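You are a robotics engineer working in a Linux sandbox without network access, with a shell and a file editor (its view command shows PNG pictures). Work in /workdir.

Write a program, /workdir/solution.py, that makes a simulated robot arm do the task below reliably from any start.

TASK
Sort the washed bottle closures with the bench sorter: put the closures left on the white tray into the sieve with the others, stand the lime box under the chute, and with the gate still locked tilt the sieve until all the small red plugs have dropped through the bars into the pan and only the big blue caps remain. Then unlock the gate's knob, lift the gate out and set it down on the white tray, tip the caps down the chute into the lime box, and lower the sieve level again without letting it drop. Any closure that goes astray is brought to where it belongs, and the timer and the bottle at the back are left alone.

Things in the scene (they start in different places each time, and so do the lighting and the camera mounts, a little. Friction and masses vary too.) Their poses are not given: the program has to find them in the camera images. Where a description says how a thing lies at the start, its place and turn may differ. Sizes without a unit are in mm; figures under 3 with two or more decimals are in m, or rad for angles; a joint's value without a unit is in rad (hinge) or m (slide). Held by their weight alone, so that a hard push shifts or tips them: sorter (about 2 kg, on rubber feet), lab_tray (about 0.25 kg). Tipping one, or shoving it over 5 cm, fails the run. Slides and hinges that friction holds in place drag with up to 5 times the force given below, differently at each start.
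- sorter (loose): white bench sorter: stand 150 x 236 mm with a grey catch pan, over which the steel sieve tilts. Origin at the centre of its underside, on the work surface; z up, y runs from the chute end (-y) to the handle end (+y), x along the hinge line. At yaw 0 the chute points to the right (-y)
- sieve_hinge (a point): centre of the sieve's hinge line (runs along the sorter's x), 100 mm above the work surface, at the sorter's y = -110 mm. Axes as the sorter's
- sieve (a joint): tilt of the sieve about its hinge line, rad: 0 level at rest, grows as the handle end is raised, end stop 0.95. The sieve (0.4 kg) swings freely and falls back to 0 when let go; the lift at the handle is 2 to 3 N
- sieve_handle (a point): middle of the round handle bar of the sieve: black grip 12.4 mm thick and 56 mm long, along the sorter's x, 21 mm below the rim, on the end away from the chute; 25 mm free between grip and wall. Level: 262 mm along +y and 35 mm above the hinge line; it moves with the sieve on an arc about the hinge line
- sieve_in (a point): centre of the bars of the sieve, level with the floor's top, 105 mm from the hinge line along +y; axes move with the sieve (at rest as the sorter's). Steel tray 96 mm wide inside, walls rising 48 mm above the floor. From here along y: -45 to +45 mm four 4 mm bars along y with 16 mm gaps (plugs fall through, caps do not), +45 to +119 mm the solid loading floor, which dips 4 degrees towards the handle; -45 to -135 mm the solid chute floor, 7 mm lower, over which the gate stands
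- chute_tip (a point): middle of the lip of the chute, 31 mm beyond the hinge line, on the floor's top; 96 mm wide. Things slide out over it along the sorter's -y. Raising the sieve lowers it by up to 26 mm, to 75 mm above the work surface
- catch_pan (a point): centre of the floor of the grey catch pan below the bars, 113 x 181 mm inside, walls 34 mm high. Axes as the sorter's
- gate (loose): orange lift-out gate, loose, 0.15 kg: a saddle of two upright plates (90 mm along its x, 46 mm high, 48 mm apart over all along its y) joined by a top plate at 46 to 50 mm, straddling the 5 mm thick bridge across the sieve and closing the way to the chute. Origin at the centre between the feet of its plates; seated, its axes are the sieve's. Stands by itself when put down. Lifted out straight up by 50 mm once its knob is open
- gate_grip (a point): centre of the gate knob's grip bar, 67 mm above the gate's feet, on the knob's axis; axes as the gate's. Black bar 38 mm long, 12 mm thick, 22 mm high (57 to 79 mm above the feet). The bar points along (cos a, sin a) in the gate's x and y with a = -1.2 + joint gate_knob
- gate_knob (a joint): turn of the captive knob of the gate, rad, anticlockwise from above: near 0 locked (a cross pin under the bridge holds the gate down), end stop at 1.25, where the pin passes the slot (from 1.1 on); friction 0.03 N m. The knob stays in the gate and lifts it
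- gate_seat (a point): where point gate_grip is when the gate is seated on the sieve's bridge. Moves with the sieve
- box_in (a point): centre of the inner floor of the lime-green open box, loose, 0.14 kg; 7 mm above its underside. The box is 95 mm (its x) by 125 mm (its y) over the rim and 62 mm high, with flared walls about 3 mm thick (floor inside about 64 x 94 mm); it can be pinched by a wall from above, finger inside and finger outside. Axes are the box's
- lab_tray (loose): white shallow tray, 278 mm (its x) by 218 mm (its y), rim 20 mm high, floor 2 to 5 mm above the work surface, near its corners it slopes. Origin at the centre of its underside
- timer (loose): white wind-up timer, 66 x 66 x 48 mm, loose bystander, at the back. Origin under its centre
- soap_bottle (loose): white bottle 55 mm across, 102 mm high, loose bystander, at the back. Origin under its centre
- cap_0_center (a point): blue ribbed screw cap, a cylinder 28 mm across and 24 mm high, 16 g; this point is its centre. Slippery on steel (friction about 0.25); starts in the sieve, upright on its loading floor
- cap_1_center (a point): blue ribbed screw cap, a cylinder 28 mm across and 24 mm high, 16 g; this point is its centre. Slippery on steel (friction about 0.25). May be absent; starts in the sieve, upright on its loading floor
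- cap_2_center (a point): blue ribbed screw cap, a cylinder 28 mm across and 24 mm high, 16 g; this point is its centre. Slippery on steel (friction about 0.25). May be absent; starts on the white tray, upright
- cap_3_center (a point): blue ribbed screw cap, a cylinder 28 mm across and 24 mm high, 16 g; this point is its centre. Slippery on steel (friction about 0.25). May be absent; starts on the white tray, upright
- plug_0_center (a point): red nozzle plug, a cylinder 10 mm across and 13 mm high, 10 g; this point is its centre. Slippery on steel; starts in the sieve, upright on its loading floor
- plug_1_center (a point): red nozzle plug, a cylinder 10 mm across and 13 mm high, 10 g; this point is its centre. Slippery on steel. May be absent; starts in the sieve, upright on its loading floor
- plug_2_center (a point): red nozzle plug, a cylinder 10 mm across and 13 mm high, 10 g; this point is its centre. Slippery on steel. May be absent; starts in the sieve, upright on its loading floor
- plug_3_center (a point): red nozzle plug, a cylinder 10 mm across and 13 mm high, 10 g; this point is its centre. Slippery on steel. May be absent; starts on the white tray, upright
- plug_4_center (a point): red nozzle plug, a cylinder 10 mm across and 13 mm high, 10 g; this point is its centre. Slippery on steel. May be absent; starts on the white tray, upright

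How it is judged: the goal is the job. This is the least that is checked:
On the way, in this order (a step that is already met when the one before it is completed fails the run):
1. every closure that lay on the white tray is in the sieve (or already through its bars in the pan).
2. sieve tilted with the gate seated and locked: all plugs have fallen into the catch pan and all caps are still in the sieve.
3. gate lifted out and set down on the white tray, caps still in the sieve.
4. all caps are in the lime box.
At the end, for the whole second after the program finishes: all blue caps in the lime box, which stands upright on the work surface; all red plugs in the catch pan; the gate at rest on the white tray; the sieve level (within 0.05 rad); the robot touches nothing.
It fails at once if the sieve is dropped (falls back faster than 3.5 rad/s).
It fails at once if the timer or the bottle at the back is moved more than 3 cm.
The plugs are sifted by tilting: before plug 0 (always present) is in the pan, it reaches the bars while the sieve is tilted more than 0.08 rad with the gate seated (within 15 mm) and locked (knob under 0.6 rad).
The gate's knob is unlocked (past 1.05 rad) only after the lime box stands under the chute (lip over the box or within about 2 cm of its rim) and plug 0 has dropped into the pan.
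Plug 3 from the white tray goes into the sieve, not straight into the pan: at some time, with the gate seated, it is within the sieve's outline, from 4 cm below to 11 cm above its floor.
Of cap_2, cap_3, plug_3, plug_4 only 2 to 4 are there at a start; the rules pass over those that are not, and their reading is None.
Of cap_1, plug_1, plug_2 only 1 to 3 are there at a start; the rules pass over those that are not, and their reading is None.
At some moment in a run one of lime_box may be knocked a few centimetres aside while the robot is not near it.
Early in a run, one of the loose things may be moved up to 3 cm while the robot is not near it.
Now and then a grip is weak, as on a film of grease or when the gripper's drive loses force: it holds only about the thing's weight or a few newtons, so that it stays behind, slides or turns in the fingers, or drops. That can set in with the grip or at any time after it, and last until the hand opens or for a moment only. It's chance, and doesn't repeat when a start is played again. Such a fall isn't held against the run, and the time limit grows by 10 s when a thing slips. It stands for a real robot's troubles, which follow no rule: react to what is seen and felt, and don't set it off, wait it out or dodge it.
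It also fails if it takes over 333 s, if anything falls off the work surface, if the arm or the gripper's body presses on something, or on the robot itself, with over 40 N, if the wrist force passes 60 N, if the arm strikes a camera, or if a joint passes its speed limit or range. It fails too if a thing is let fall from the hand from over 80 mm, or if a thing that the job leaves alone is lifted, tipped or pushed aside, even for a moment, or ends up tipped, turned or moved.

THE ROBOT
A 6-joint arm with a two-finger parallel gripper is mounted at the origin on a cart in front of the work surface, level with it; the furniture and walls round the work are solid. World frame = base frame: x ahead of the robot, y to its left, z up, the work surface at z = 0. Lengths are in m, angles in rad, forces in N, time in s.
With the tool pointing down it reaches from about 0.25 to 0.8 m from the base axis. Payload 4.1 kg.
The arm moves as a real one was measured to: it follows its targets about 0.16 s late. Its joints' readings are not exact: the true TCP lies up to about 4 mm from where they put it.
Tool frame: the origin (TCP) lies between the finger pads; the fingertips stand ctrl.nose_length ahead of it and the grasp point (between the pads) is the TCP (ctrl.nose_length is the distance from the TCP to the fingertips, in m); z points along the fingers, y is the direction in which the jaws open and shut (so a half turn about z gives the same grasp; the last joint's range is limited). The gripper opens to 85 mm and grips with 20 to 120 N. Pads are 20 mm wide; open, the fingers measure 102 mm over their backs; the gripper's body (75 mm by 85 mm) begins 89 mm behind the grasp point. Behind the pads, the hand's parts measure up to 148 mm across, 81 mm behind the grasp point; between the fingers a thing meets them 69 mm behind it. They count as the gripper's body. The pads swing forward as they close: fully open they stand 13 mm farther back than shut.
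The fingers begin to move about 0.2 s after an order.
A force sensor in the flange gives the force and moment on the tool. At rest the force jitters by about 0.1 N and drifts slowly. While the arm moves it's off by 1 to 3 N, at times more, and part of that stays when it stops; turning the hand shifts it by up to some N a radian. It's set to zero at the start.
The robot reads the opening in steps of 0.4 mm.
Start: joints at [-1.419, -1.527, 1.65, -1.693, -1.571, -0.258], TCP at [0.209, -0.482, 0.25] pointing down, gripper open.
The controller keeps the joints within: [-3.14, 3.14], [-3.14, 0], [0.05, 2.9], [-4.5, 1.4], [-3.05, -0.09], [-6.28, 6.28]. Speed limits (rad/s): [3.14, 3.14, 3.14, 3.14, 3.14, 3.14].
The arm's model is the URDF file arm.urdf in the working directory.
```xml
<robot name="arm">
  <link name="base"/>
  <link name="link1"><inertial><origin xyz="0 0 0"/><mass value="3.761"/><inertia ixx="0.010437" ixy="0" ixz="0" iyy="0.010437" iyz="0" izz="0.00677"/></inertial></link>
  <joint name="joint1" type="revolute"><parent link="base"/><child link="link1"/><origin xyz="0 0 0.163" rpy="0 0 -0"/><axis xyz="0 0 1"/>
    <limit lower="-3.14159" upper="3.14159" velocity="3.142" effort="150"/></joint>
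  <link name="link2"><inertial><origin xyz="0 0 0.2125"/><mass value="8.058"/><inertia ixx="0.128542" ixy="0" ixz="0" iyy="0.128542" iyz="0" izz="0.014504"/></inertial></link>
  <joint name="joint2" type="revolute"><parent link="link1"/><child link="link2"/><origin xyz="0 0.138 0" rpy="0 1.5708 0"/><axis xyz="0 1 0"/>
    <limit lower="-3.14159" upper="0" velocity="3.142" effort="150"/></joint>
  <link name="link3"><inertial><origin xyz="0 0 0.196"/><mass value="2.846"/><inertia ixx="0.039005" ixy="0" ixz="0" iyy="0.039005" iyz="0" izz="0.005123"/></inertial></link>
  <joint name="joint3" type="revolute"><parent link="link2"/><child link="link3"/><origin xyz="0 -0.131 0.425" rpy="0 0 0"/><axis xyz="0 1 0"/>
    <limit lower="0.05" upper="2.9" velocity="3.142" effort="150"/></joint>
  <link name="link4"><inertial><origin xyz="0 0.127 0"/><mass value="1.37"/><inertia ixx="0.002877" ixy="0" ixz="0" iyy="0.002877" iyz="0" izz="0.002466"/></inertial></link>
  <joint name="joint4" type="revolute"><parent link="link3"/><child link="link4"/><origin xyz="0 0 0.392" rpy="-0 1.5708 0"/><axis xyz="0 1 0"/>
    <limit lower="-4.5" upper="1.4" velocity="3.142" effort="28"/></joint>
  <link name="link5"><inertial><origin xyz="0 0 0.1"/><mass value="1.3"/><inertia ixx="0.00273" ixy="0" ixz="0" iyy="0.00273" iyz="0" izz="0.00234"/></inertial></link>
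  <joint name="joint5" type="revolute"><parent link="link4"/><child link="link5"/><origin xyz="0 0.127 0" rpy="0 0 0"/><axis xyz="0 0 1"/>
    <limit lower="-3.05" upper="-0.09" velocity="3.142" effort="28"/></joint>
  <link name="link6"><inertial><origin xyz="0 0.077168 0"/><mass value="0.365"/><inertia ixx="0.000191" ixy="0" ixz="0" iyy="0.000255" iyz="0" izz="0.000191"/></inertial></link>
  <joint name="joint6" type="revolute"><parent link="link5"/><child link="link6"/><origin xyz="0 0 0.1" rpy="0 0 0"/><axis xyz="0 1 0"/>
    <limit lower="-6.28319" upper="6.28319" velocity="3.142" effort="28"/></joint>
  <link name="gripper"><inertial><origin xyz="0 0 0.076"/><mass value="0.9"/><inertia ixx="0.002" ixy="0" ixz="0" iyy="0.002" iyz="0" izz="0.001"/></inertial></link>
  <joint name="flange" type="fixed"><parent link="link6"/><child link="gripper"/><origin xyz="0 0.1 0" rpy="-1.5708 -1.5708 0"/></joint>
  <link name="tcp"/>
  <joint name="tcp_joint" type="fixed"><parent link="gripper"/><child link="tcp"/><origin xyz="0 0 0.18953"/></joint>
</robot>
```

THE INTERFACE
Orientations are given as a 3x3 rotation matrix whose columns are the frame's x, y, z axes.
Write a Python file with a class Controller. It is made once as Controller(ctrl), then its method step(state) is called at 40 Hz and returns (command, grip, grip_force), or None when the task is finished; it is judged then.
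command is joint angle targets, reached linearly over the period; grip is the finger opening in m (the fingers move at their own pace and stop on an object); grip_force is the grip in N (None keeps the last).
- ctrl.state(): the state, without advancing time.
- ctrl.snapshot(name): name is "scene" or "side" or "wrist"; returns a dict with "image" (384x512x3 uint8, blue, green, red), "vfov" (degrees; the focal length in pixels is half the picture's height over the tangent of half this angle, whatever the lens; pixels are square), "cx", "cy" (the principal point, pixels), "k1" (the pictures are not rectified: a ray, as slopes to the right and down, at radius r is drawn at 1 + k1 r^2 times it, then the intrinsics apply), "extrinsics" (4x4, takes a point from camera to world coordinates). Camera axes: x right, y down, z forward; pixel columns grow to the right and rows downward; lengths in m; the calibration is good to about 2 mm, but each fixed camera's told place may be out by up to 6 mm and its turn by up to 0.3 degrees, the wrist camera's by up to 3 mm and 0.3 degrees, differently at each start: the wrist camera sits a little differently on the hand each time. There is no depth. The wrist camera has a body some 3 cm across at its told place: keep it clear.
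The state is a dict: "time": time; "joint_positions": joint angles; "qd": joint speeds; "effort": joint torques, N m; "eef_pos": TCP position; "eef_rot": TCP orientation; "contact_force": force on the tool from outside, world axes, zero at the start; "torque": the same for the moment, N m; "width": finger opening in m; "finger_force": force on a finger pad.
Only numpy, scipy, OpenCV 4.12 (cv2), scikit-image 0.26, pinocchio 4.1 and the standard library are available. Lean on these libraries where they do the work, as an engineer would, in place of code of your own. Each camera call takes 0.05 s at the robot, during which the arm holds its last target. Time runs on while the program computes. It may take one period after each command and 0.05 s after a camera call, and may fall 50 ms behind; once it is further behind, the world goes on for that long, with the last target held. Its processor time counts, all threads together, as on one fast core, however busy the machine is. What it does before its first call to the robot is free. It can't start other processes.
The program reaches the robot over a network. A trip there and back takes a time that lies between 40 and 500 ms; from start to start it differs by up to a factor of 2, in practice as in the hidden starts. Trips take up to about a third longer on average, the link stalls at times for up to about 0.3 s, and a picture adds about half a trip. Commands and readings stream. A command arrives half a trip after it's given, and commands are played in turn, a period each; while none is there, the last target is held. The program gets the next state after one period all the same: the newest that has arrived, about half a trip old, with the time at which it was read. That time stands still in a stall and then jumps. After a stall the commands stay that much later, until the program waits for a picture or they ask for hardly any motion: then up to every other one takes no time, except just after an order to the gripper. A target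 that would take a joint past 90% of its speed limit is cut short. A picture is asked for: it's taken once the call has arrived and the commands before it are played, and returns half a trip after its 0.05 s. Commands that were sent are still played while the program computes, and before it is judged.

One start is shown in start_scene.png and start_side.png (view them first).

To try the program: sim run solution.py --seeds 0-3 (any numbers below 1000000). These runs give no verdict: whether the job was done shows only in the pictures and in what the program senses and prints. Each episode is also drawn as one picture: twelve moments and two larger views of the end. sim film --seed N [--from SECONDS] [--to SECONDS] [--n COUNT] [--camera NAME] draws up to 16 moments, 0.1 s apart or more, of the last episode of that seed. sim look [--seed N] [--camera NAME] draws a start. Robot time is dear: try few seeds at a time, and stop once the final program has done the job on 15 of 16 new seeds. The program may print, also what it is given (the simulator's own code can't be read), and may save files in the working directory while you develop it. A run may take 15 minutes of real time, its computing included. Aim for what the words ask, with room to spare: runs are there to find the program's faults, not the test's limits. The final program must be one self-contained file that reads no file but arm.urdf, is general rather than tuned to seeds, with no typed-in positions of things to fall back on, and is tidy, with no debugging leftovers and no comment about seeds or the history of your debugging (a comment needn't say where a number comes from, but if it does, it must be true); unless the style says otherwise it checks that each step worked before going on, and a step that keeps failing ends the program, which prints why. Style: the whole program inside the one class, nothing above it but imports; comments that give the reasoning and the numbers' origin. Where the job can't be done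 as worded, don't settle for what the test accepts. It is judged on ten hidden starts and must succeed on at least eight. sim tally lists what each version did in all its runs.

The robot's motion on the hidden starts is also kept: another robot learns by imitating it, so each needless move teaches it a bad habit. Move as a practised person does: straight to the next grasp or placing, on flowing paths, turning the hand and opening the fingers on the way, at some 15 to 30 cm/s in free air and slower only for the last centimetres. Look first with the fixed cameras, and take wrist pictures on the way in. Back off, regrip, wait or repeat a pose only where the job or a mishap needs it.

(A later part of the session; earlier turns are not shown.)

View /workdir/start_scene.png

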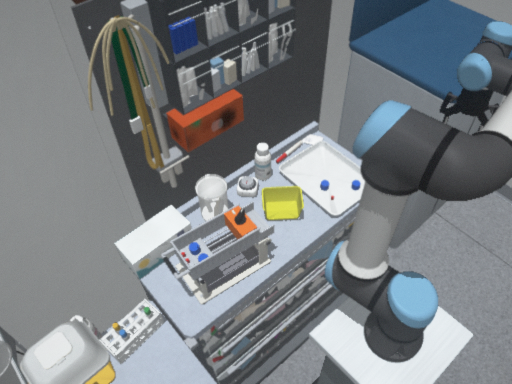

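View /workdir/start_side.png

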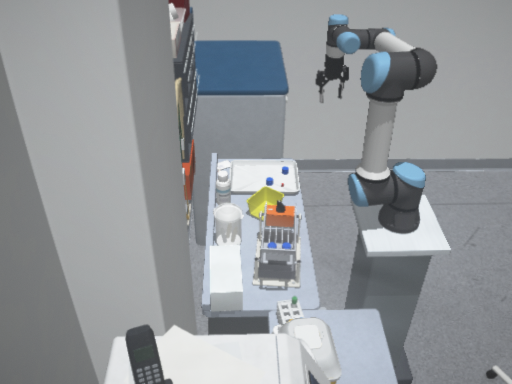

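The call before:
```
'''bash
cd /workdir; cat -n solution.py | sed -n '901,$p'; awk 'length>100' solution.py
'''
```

```text
   901	        while self.state["time"] < begin + 2.5:
   902	            yield
   903	            now, width = self.state["time"], self.state["width"]
   904	            readings.append((now, width))
   905	            earlier = [w for t, w in readings if t < now - 0.08]
   906	            gripping = now > begin + 1.2 \
   907	                or self.state["finger_force"] > 0.3 and width < open_width - 0.003
   908	            if width < 0.0006 or (gripping and earlier and abs(earlier[-1] - width) < 0.0005):
   909	                break
   910	        self.held = self.state["width"] if least < self.state["width"] < most else None
   911	        return self.held is not None
   912	
   913	    def lost(self):
   914	        """True if the fingers have closed through where the thing in hand was."""
   915	        return self.held is not None and self.state["width"] < 0.3 * self.held
   916	
   917	    def release(self, opening):
   918	        """Open the fingers and wait until they are seen to move."""
   919	        self.held, self.opening = None, opening
   920	        parted = min(self.state["width"] + 0.003, opening - 0.002)
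   921	        for _ in range(60):
   922	            yield
   923	            if self.state["width"] > parted:
   924	                return
   925	
   926	    # ------------------------------------------------------------------ cameras
   927	
   928	    def picture(self, name):
   929	        shot = self.ctrl.snapshot(name)
   930	        rot, at = shot["extrinsics"][:3, :3], shot["extrinsics"][:3, 3]
   931	        pic = {"image": shot["image"], "hsv": cv2.cvtColor(shot["image"], cv2.COLOR_BGR2HSV),
   932	               "f": shot["image"].shape[0] / 2 / np.tan(np.radians(shot["vfov"]) / 2),
   933	               "centre": np.array([shot["cx"], shot["cy"]]), "k1": shot["k1"],
   934	               "rot": rot, "at": at, "wrist": name == "wrist"}
   935	        if pic["wrist"]:
   936	            # The arm lags its target, so the TCP is worked out from the camera's pose.
   937	            pic["hand"] = at + rot @ self.tcp_in_camera
   938	            pic["at"] = at + rot @ self.camera_shift
   939	        return pic
   940	
   941	    @staticmethod
   942	    def slopes_of(pic, points):
   943	        p = (np.asarray(points) - pic["at"]) @ pic["rot"]
   944	        return p[..., :2] / p[..., 2:]
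   945	
   946	    def project(self, pic, points):
   947	        s = self.slopes_of(pic, points)
   948	        return s * (1 + pic["k1"] * (s ** 2).sum(-1, keepdims=True)) * pic["f"] + pic["centre"]
   949	
   950	    @staticmethod
   951	    def slopes_at(pic, pixels):
   952	        drawn = s = (np.asarray(pixels, float) - pic["centre"]) / pic["f"]
   953	        for _ in range(4):
   954	            s = drawn / (1 + pic["k1"] * (s ** 2).sum(-1, keepdims=True))
   955	        return s
   956	
   957	    def ray(self, pic, pixel):
   958	        """The world direction of a pixel, of length 1 along the camera's axis."""
   959	        return pic["rot"] @ np.r_[self.slopes_at(pic, pixel), 1]
   960	
   961	    def hit(self, pic, pixel, z):
   962	        ray = self.ray(pic, pixel)
   963	        return pic["at"] + ray * (z - pic["at"][2]) / ray[2]
   964	
   965	    def sample(self, pic, image, points):
   966	        uv = self.project(pic, points).astype(np.float32)
   967	        return cv2.remap(image, uv[..., 0], uv[..., 1], cv2.INTER_LINEAR,
   968	                         borderMode=cv2.BORDER_REPLICATE)
   969	
   970	    def calibrate(self, pic):
   971	        """Find where the wrist camera really sits from the inner edges of the open pads.
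   972	
   973	        The pads are black, 20 mm wide and 85 mm apart. Their visible tips are 3.3 mm ahead
   974	        of the TCP: the mean over 30 pictures of the start pose.
   975	        """
   976	        at, rot = self.state["eef_pos"], self.state["eef_rot"]
   977	        value = pic["hsv"][..., 2].astype(float)
   978	        edges = []
   979	        for side in (-1, 1):
   980	            corners = at + np.array([[0.02, side * 0.0425, 0.0033], [-0.01, side * 0.0425, 0.0033],
   981	                                     [-0.01, side * 0.0425, -0.04]]) @ rot.T
   982	            u, v = self.project(pic, corners).T
   983	            found = []
   984	            for row in range(int(v[1]) - 20, int(v[1]) + 55):
   985	                columns = int(np.interp(row, v, u)) - side * np.arange(-12, 13)
   986	                line = value[row, columns]      # from the pad towards the gap
   987	                dark = np.flatnonzero(line < 0.45 * np.median(line[-4:]))
   988	                if len(dark) and 1 <= dark[-1] < len(line) - 3:
   989	                    k = dark[-1]
   990	                    light = (line[k:k + 2] - line[k - 1]) / max(line[k + 2] - line[k - 1], 1)
   991	                    found.append((columns[k] - side * (1.5 - light.clip(0, 1).sum()), row))
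   992	            edges.append((corners, np.reshape(found, (-1, 2))))
   993	
   994	        def misfit(shift_mm):
   995	            moved = dict(pic, at=pic["at"] + pic["rot"] @ shift_mm / 1000)
   996	            errors = [shift_mm / 3]
   997	            for corners, found in edges:
   998	                u, v = self.project(moved, corners).T
   999	                errors.append(np.interp(found[:, 1], v, u) - found[:, 0])
  1000	            return np.concatenate(errors)
  1001	
  1002	        shift = least_squares(misfit, np.zeros(3), loss="soft_l1", f_scale=0.5).x
  1003	        self.camera_shift = shift.clip(-4, 4) / 1000
  1004	        self.tcp_in_camera = (at - pic["at"]) @ pic["rot"]
  1005	        pic["at"] = pic["at"] + pic["rot"] @ self.camera_shift
  1006	
  1007	    def blobs(self, pic, what, least):
  1008	        """The patches of a thing's colour as arrays of pixels, largest first."""
  1009	        low, high, near, far = self.COLOUR[what]
  1010	        floor = (near if pic["wrist"] else far, 35)
  1011	        mask = cv2.inRange(pic["hsv"], (low, *floor), (high if high > low else 180, 255, 255))
  1012	        if high < low:
  1013	            mask |= cv2.inRange(pic["hsv"], (0, *floor), (high, 255, 255))
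  1014	        _, labels, stats, _ = cv2.connectedComponentsWithStats(mask)
  1015	        patches = []
  1016	        for i in 1 + np.flatnonzero(stats[1:, 4] >= least):
  1017	            u, v, w, h, _ = stats[i]
  1018	            patch = np.argwhere(labels[v:v + h, u:u + w] == i)[:, ::-1] + [u, v]
  1019	            if pic["wrist"] and what in self.SIZE:
  1020	                # Glare pales a closure, so its edge is set relative to its own saturation.
  1021	                _, saturation, value = pic["hsv"][patch[:, 1], patch[:, 0]].T.astype(float)
  1022	                if np.median(saturation * value) / 255 < 30:    # a dim tint, not a thing
  1023	                    continue
  1024	                patch = patch[saturation > 0.58 * np.percentile(saturation, 75)]
  1025	            if len(patch) >= least:
  1026	                patches.append(patch)
  1027	        return sorted(patches, key=len, reverse=True)
  1028	
  1029	    # ------------------------------------------------------------------ finding things
  1030	
  1031	    def shape(self, what):
  1032	        """Points whose convex hull is the box (long side along its x) or the gate's body."""
  1033	        if what == "box":
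  1034	            return np.vstack([self.ring(0.0505, 0.0355, 0.012, 0.062),
  1035	                              self.ring(0.0505, 0.0355, 0.012, 0.058),
  1036	                              self.ring(0.040, 0.025, 0.010, 0.0)])
  1037	        return np.array([[x, y, z] for x in (-0.045, 0.045) for y in (-0.024, 0.024)
  1038	                         for z in (0, 0.05)])
  1039	
  1040	    def outline(self, pic, what, centre):
  1041	        """Points on the convex outline of a thing's colour round `centre`, as ray slopes."""
  1042	        radius = 0.10 * pic["f"] / np.linalg.norm(centre - pic["at"])
  1043	        middle = self.project(pic, centre)
  1044	        mask = np.zeros(pic["image"].shape[:2], np.uint8)
  1045	        for patch in self.blobs(pic, what, 40):
  1046	            if np.linalg.norm(patch.mean(0) - middle) < radius:
  1047	                mask[patch[:, 1], patch[:, 0]] = 1
  1048	        mask = cv2.morphologyEx(mask, cv2.MORPH_OPEN, np.ones((2, 2), np.uint8), anchor=(0, 0))
  1049	        mask = np.roll(mask, (1, 1), (0, 1))
  1050	        contours = cv2.findContours(mask, cv2.RETR_EXTERNAL, cv2.CHAIN_APPROX_NONE)[0]
  1051	        if mask.sum() < 100:
  1052	            return np.empty((0, 2))
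  1053	        pixels = np.vstack(contours)[:, 0].astype(float)
  1054	        keep = self.outside(pixels, pixels) > -1.3
  1055	        keep &= np.all((pixels > 2) & (pixels < np.array(mask.shape[::-1]) - 3), axis=1)
  1056	        return self.slopes_at(pic, pixels[keep][::1 + keep.sum() // 120])
  1057	
  1058	    @staticmethod
  1059	    def outside(points, cloud):
  1060	        """Signed distance of 2D points from the convex hull of a cloud."""
  1061	        hull = cloud[cv2.convexHull(cloud.astype(np.float32), returnPoints=False)[:, 0]]
  1062	        edges = np.roll(hull, -1, axis=0) - hull
  1063	        normals = edges[:, ::-1] * [1, -1] / (np.linalg.norm(edges, axis=1)[:, None] + 1e-12)
  1064	        return (points @ normals.T - (hull * normals).sum(1)).max(1)
  1065	
  1066	    def match(self, pics, what, centre, cloud, starts, prior):
  1067	        """Find the parameters that put the hull of cloud(parameters) on a thing's outline.
  1068	
  1069	        Outline points inside the hull count little: something may be hiding it there.
  1070	        Returns None if most of the outline stays unexplained.
  1071	        """
  1072	        views = [(pic, self.outline(pic, what, centre)) for pic in pics]
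  1073	        views = [(pic, points * pic["f"]) for pic, points in views if len(points) > 25]
  1074	        if not views:
  1075	            return None
  1076	
  1077	        def distances(x):
  1078	            # Contour pixels' centres lie about 0.4 px inside the true edge.
  1079	            model = cloud(x)
  1080	            return np.concatenate([self.outside(points, self.slopes_of(pic, model) * pic["f"])
  1081	                                   for pic, points in views]) + 0.4
  1082	
  1083	        def misfit(x):
  1084	            d = distances(x)
  1085	            cost = np.where(d > 0, 2 * (np.sqrt(1 + d * d) - 1), np.log1p(d * d))
  1086	            return np.r_[np.sign(d) * np.sqrt(cost), prior * x]
  1087	
  1088	        # The solver's difference steps are relative, so no parameter starts at exactly 0.
  1089	        best = min((least_squares(misfit, np.add(start, 0.1), method="lm", x_scale=1.0,
  1090	                                  ftol=1e-3, diff_step=1e-3, max_nfev=150)
  1091	                    for start in starts), key=lambda result: result.cost)
  1092	        tolerance = 1.2 if len(views) == 1 else 2.2
  1093	        return best.x if np.mean(abs(distances(best.x)) < tolerance) > 0.55 else None
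  1094	
  1095	    def fit(self, pics, what, guess, turns=(0,), height_spread=0.001):
  1096	        """The pose of the upright box or gate near a guess, or None."""
  1097	        shape, units = self.shape(what), np.array([0.001, 0.001, 0.001, 0.02])
  1098	        x = self.match(pics, what, guess[:3] + [0, 0, 0.03],
  1099	                       lambda x: self.world(guess + x * units, shape),
  1100	                       [[0, 0, 0, turn / units[3]] for turn in turns],
  1101	                       np.array([0, 0, 0.003 / height_spread, 0]))
  1102	        return None if x is None else guess + x * units
  1103	
  1104	    def fit_fallen_gate(self, pics, guess):
  1105	        """The centre and axes of the gate's body however it lies, or None."""
  1106	        shape = self.shape("gate") - [0, 0, 0.025]
  1107	
  1108	        def lie(x):
  1109	            return guess + x[:3] / 1000, pin.rpy.rpyToMatrix(0.02 * x[3:])
  1110	
  1111	        starts = [np.array([0, 0, 0, roll, pitch, yaw]) / 0.02 for yaw in (0, 1.05, 2.1)
  1112	                  for roll, pitch in ((0, 0), (0.8, 0), (0, 0.7), (0, -0.7))]
  1113	        x = self.match(pics, "gate", guess, lambda x: lie(x)[0] + shape @ lie(x)[1].T,
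  1114	                       starts, np.zeros(6))
  1115	        if x is None:
  1116	            return None
  1117	        centre, axes = lie(x)
  1118	
  1119	        # The body's section is nearly square, so the black knob tells which face is its top.
  1120	        def lightness(turned):
  1121	            bar = centre + np.array([[a, 0, z] for a in (-0.012, 0, 0.012)
  1122	                                     for z in (0.036, 0.048)]) @ turned.T
  1123	            return np.mean([self.sample(pic, pic["hsv"][..., 2], bar[None]) for pic in pics])
  1124	
  1125	        quarters = [axes @ pin.exp3(np.array([k * np.pi / 2, 0, 0])) for k in range(4)]
  1126	        axes = min(quarters, key=lightness)
  1127	        if lightness(axes) > 70:    # no knob in sight: it is underneath
  1128	            axes = min(quarters, key=lambda turned: turned[2, 2])
  1129	        return centre, axes
  1130	
  1131	    def cross(self, pics, pixels):
  1132	        """Where the rays of two pictures pass each other, and by how much they miss."""
  1133	        a, b = (self.ray(pic, pixel) for pic, pixel in zip(pics, pixels))
  1134	        s, t = np.linalg.lstsq(np.c_[a, -b], pics[1]["at"] - pics[0]["at"], rcond=None)[0]
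  1135	        p, q = pics[0]["at"] + s * a, pics[1]["at"] + t * b
  1136	        return (p + q) / 2, np.linalg.norm(p - q)
  1137	
  1138	    def spot(self, pics, what):
  1139	        """Roughly where both fixed pictures put the box or the gate, within the arm's reach."""
  1140	        for a in self.blobs(pics[0], what, 40)[:4]:
  1141	            for b in self.blobs(pics[1], what, 40)[:4]:
  1142	                at, miss = self.cross(pics, [a.mean(0), b.mean(0)])
  1143	                if miss < 0.04 and -0.02 < at[2] < 0.22 and np.hypot(*at[:2]) < 0.72:
  1144	                    return at
  1145	        return None
  1146	
  1147	    def find(self, pics, what):
  1148	        """The pose of the standing box or the seated gate from both fixed pictures, or None."""
  1149	        at = self.spot(pics, what)
  1150	        if at is None:
  1151	            return None
  1152	        z = 0.0 if what == "box" else self.HINGE_Z + self.SEAT[2]
  1153	        return self.fit(pics, what, np.r_[at[:2], z, 0], (0, -1.05, 1.05))
  1154	
  1155	    def find_tray(self, pics, last=None):
  1156	        """Match the tray's rectangle to top views at rim height: bright and neutral inside,
  1157	        not so in a band round it. The bench is bluish and the floor dark.
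  1158	
  1159	        The tray lies on the far side of the box from the sorter. If it isn't made out, or
  1160	        not within 5 cm of its `last` pose, that is returned.
  1161	        """
< truncated lines 262-276 >
...= self.world(np.r_[middle, 0, yaw], grid)
  1177	            top = np.mean([self.sample(pic, w, points) for pic, w in zip(pics, whites)], axis=0)
  1178	            inside = uniform_filter(top, inner, mode="constant")
  1179	            band = (uniform_filter(top, outer, mode="constant") * outer.prod()
  1180	                    - inside * inner.prod()) / (outer.prod() - inner.prod())
  1181	            score = inside - 0.5 * band
  1182	            if score.max() > best[0]:
  1183	                centre = points[np.unravel_index(score.argmax(), score.shape)]
  1184	                best = (score.max(), np.r_[centre[:2], 0, yaw])
  1185	        # A tray in full light and in full view scores 1.
  1186	        if best[0] < 0.25 or last is not None and np.linalg.norm(best[1][:2] - last[:2]) > 0.05:
  1187	            return last
  1188	        return best[1]
  1189	
  1190	    def update_box(self, pics):
  1191	        """Refit the box, which may have been knocked since it was last seen."""
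  1192	        pose = self.fit(pics, "box", np.r_[self.box[:2], 0, self.box[3]])
  1193	        if pose is None or np.linalg.norm(pose[:2] - self.box[:2]) > 0.01:
  1194	            pose = self.fit(pics, "box", np.r_[self.box[:2], 0, self.box[3]], (0, -0.8, 0.8, 1.6))
  1195	        if pose is not None:
  1196	            self.box = pose
  1197	        return pose is not None
  1198	
  1199	    def sticks_out(self, pic, box):
  1200	        """True if the box shows more than 9 mm outside its outline for this pose, which is
  1201	        more than the cameras' errors make it. Unlike a fit, this works on a glimpse of it."""
  1202	        points = self.outline(pic, "box", box[:3] + [0, 0, 0.03])
  1203	        if len(points) < 10:
  1204	            return False
  1205	        hull = self.slopes_of(pic, self.world(box, self.shape("box")))
  1206	        depth = (box[:3] - pic["at"]) @ pic["rot"][:, 2]
  1207	        return np.percentile(self.outside(points, hull), 92) * depth > 0.009
  1208	
  1209	    def update_sorter(self, pic):
  1210	        """Refit the sorter from above: by the seated gate, with the handle for the yaw."""
  1211	        if not self.gate_seated:
  1212	            self.update_handle(pic)
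  1213	            return
  1214	        seat = np.r_[self.world(self.sorter, self.SEAT), self.sorter[3]]
  1215	        gate = self.fit([pic], "gate", seat)
  1216	        if gate is None or np.linalg.norm(gate[:2] - seat[:2]) > 0.01:
  1217	            gate = self.fit([pic], "gate", seat if gate is None else gate, (0, -0.3, 0.3))
  1218	        if gate is None:
  1219	            return
  1220	        self.gate = gate
  1221	        self.sorter = np.r_[self.world(self.gate, -self.SEAT)[:2], self.HINGE_Z, self.gate[3]]
  1222	        handle = self.find_handle(pic)
  1223	        if handle is not None:
  1224	            along = handle - self.gate[:3]
  1225	            frame = np.r_[self.gate[:3], np.arctan2(-along[0], along[1])]
  1226	            self.sorter = np.r_[self.world(frame, -self.SEAT)[:2], self.HINGE_Z, frame[3]]
  1227	
  1228	    def update_handle(self, pic):
  1229	        """Shift the sorter so that its handle is where the picture shows it."""
  1230	        handle = self.find_handle(pic)
  1231	        if handle is not None:
  1232	            self.sorter[:2] += (handle - self.world(self.sorter, self.HANDLE))[:2]
  1233	        return handle is not None
  1234	
  1235	    def find_handle(self, pic):
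  1236	        """The centre of the black grip: a 56 x 12.4 mm bar darker than all four sides."""
  1237	        cell = 0.0005
  1238	        x, y = np.meshgrid(np.arange(-110, 111) * cell, np.arange(-64, 65) * cell, indexing="ij")
  1239	        grid = self.world(self.sorter, self.HANDLE + np.stack([x, y, 0 * x], axis=-1))
  1240	        top = self.sample(pic, np.log(pic["hsv"][..., 2].astype(np.float32) + 8), grid)
  1241	        # Seen at a slant, the round bar covers more than its thickness of this level plane.
  1242	        view = self.local(self.sorter, pic["at"]) - self.HANDLE
  1243	        half_y = 0.0062 * np.hypot(view[1], view[2]) / view[2] / cell
  1244	        score = 0
  1245	        for axis, half, length in ((0, 56, 12), (1, half_y, 96)):
  1246	            rise = np.roll(top, -2, axis) - np.roll(top, 2, axis)
  1247	            rise = uniform_filter(np.tanh(rise / 0.7), np.roll([3, length], axis))
  1248	            half = int(round(half))
  1249	            score = score + np.roll(rise, -half, axis) - np.roll(rise, half, axis)
  1250	        score = score[60:-60, 22:-22]
  1251	        i, j = np.unravel_index(score.argmax(), score.shape)
  1252	        return grid[i + 60, j + 22] if score.max() > 1.5 else None      # of 4
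  1253	
  1254	    def knob_direction(self, pic):
  1255	        """The bar's angle on the gate, from the white mark 12.5 mm out on its top."""
  1256	        angles = np.arange(-1.5, 0.35, 0.02)
  1257	        arc = np.c_[0.0125 * np.cos(angles), 0.0125 * np.sin(angles), np.full(len(angles), 0.079)]
  1258	        white = self.sample(pic, pic["image"].min(2), self.world(self.gate, arc)[None])[0]
  1259	        return angles[white > (int(white.max()) + int(white.min())) / 2].mean() \
  1260	            if np.ptp(white) > 30 else -1.2
  1261	
  1262	    def cap_hang(self, pic):
  1263	        """How far below the TCP the cap in hand reaches; it may have slid down the pads."""
  1264	        rot = self.rotation(self.pose)
  1265	        hand = self.project(pic, pic["hand"] + 0.015 * rot[:, 2])
  1266	        for patch in self.blobs(pic, "cap", 600):
  1267	            if np.linalg.norm(patch.mean(0) - hand) < 25:
  1268	                # Its centre is where the ray meets the plane through the pads' middles.
  1269	                ray, eye = self.ray(pic, patch.mean(0)) @ rot, (pic["at"] - pic["hand"]) @ rot
  1270	                return min(eye[2] - eye[0] * ray[2] / ray[0] + 0.012, 0.042)
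  1271	        return 0.0
  1272	
  1273	    def closures(self, pic):
  1274	        """The closures in a picture, each placed on the first surface that its ray meets."""
  1275	        found = []
  1276	        for kind, (diameter, height) in self.SIZE.items():
  1277	            for patch in self.blobs(pic, kind, 20 if pic["wrist"] else 3):
  1278	                on, at = self.support(pic, patch.mean(0), kind, len(patch))
  1279	                if on is None:
  1280	                    continue
  1281	                # Sizes in units of the diameter. One closure covers 0.8 to 1.5 of its square.
  1282	                pixels = diameter * pic["f"] / ((at - pic["at"]) @ pic["rot"][:, 2])
  1283	                area = len(patch) / pixels ** 2
  1284	                thickness = (min(cv2.minAreaRect(patch.astype(np.float32))[1]) + 1) / pixels
  1285	                partly_hidden = on in self.IN_SIEVE + ("box", "pan")
  1286	                lenient = partly_hidden or not pic["wrist"]
  1287	                if area < (0.2 if lenient else 0.6) or area > (6 if partly_hidden else 3.2) \
  1288	                        or thickness < (0.3 if lenient else 0.7):
  1289	                    continue
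  1290	                count = max(1, int(area / (1.05 if kind == "cap" else 1.4) + 0.35))
  1291	                centres = [patch.mean(0)]
  1292	                if count > 1 and pic["wrist"]:
  1293	                    centres = cv2.kmeans(patch.astype(np.float32), count, None,
  1294	                                         (cv2.TERM_CRITERIA_MAX_ITER, 15, 0), 2,
  1295	                                         cv2.KMEANS_PP_CENTERS)[2]
  1296	                found += [{"kind": kind, "on": on, "at": self.hit(pic, centre, at[2]),
  1297	                           "seen_from": pic["at"]} for centre in centres]
  1298	        return found
  1299	
  1300	    def support(self, pic, pixel, kind, area):
  1301	        """What a closure seen at this pixel rests on, and its centre; None off the work."""
  1302	        diameter, height = self.SIZE[kind]
  1303	        rot = self.turn_z(self.sorter[3]) @ pin.exp3(np.array([self.tilt, 0, 0]))
  1304	        eye, ray = (pic["at"] - self.sorter[:3]) @ rot, self.ray(pic, pixel) @ rot
  1305	        if kind == "plug":
  1306	            # Glare can turn the orange gate's shaded side and its black knob red.
  1307	            gate = np.vstack([self.shape("gate"), self.ring(0, 0, 0.02, 0.079)])
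  1308	            gate = self.slopes_of(pic, self.world(self.gate, gate))
  1309	            if self.outside(self.slopes_at(pic, [pixel]), gate)[0] < 2 / pic["f"]:
  1310	                return None, None
  1311	        gate_y = self.SEAT[1] + np.array([-0.024, 0.024])
  1312	        levels = [("gate", self.RIM, *gate_y)] if self.gate_seated else []
  1313	        levels += [("floor", self.floor_height(0.19), self.LOADING_Y, self.END_Y + 0.02),
  1314	                   ("bars", self.FLOOR, self.BARS_Y, self.LOADING_Y + 0.02),
  1315	                   ("chute", self.CHUTE, self.LIP_Y, self.BARS_Y + 0.004)]
  1316	        for name, z, low, high in levels:
  1317	            depth = (z + height / 2 - eye[2]) / ray[2]
  1318	            p = eye + depth * ray
  1319	            # Past the edge of a solid surface one sees what lies behind and below it.
  1320	            y = p[1] if name == "bars" else eye[1] + (z - eye[2]) / ray[2] * ray[1]
  1321	            if depth > 0 and abs(p[0]) < self.HALF_WIDTH + 0.002 and low < y < high:
  1322	                # In pictures a plug in the sieve covers over 0.83 of its diameter squared,
  1323	                # and one seen through the bars 0.7 or less.
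  1324	                if name == "bars" and kind == "plug" \
  1325	                        and area < 0.8 * (diameter * pic["f"] / depth) ** 2:
  1326	                    break
  1327	                return name, self.sorter[:3] + rot @ p
  1328	        at = self.hit(pic, pixel, self.BOX_FLOOR + height / 2)
  1329	        if np.all(abs(self.local(self.box, at)[:2]) < [0.058, 0.043]):
  1330	            return "box", at
  1331	        x, y, _ = self.local(self.sorter, at)
  1332	        if abs(x) < 0.075 and -0.008 < y < 0.228:
  1333	            return "pan" if abs(x) < 0.06 else "stand", at
  1334	        at = self.hit(pic, pixel, self.TRAY_FLOOR + height / 2)
  1335	        if np.all(abs(self.local(self.tray, at)[:2]) < [0.149, 0.119]):
  1336	            return "tray", at
  1337	        at = self.hit(pic, pixel, height / 2)
  1338	        # The bench is taken to be what lies between and just round the tray and the sorter.
  1339	        work = np.vstack([self.world(self.tray, self.ring(0.139, 0.109, 0.015, 0)),
  1340	                          self.world(self.sorter, self.ring(0.075, 0.15, 0.04, 0) + [0, 0.14, 0])])
  1341	        if self.outside(at[None, :2], work[:, :2])[0] < 0:
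  1342	            return "bench", at
  1343	        return None, at
  1344	
  1345	    def in_sieve(self, closures, kind):
  1346	        return [c for c in closures if c["kind"] == kind and c["on"] in self.IN_SIEVE]
  1347	
  1348	    def misplaced(self, closure):
  1349	        if any(np.linalg.norm(closure["at"] - c["at"]) < 0.015 for c in self.out_of_reach):
  1350	            return False
  1351	        if closure["kind"] == "cap" and not self.gate_seated:
  1352	            return closure["on"] not in self.IN_SIEVE + ("box", "pan")
  1353	        return closure["on"] not in ("floor", "bars", "pan")
  1354	
  1355	    def note(self, pic):
  1356	        """Bring the list of misplaced closures up to date; returns all closures seen."""
  1357	        seen = self.closures(pic)
  1358	        if pic["wrist"]:
  1359	            if self.held is not None:
  1360	                hand = self.project(pic, pic["hand"] - [0, 0, 0.015])
  1361	                seen = [c for c in seen if np.linalg.norm(self.project(pic, c["at"]) - hand) > 28]
  1362	            seen = [c for c in seen if np.linalg.norm(c["at"][:2] - pic["at"][:2]) < 0.3]
  1363	            # What should be in plain view, above the fingers in the picture, is seen anew.
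  1364	            for old in list(self.to_fetch):
  1365	                u, v = self.project(pic, old["at"])
  1366	                if 20 < u < 492 and 20 < v < 215 \
  1367	                        and np.linalg.norm(old["at"][:2] - pic["at"][:2]) < 0.18:
  1368	                    self.forget(old)
  1369	        else:
  1370	            # From afar, red specks off the tray are as likely to be clutter as plugs.
  1371	            seen = [c for c in seen if c["on"] == "tray" or c["on"] == "bench"
  1372	                    and c["kind"] == "cap" and not self.gate_seated]
  1373	        earlier = list(self.to_fetch)
  1374	        for c in filter(self.misplaced, seen):
  1375	            for old in earlier:
  1376	                if old["kind"] == c["kind"] and np.linalg.norm(old["at"] - c["at"]) < 0.025:
  1377	                    self.forget(old)
  1378	            self.to_fetch.append(c)
  1379	        return seen
  1380	
  1381	    def forget(self, item):
  1382	        self.to_fetch = [c for c in self.to_fetch if c is not item]
  1383	
  1384	    # ------------------------------------------------------------------ geometry
  1385	
  1386	    @staticmethod
  1387	    def turn_z(angle):
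  1388	        c, s = np.cos(angle), np.sin(angle)
  1389	        return np.array([[c, -s, 0], [s, c, 0], [0, 0, 1]])
  1390	
  1391	    def world(self, frame, points):
  1392	        return np.asarray(points) @ self.turn_z(frame[3]).T + frame[:3]
  1393	
  1394	    def local(self, frame, points):
  1395	        return (np.asarray(points) - frame[:3]) @ self.turn_z(frame[3])
  1396	
  1397	    def rotation(self, pose):
  1398	        return pin.exp3(np.array([pose[3], pose[4], 0.0])) @ self.turn_z(pose[5]) * [1, -1, -1]
  1399	
  1400	    def backed_off(self, pose, distance):
  1401	        """A hand pose drawn back along the fingers."""
  1402	        return np.r_[pose[:3] - distance * self.rotation(pose)[:, 2], pose[3:]]
  1403	
  1404	    @staticmethod
  1405	    def wrap(angle, period=2 * np.pi):
  1406	        return (angle + period / 2) % period - period / 2
  1407	
  1408	    def nearest_yaw(self, yaw, to):
  1409	        """Of a yaw and its half turns, the one nearest to another."""
  1410	        return to + self.wrap(yaw - to, np.pi)
  1411	
  1412	    @staticmethod
  1413	    def line(a, b):
  1414	        return np.linspace(a, b, 2 + int(np.linalg.norm(np.subtract(a, b)) / 0.008))
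  1415	
  1416	    @staticmethod
  1417	    def ring(half_x, half_y, radius, z):
  1418	        """Points round a rectangle's corners at a radius; a circle if it has no size."""
  1419	        a = (np.arange(16) + 0.5) * np.pi / 8
  1420	        c, s = np.cos(a), np.sin(a)
  1421	        return np.c_[half_x * np.sign(c) + radius * c, half_y * np.sign(s) + radius * s,
  1422	                     np.full(16, z)]
        inner, outer = 2 * np.round(size / 2).astype(int) - 1, 2 * np.round(size / 2).astype(int) + 7
```

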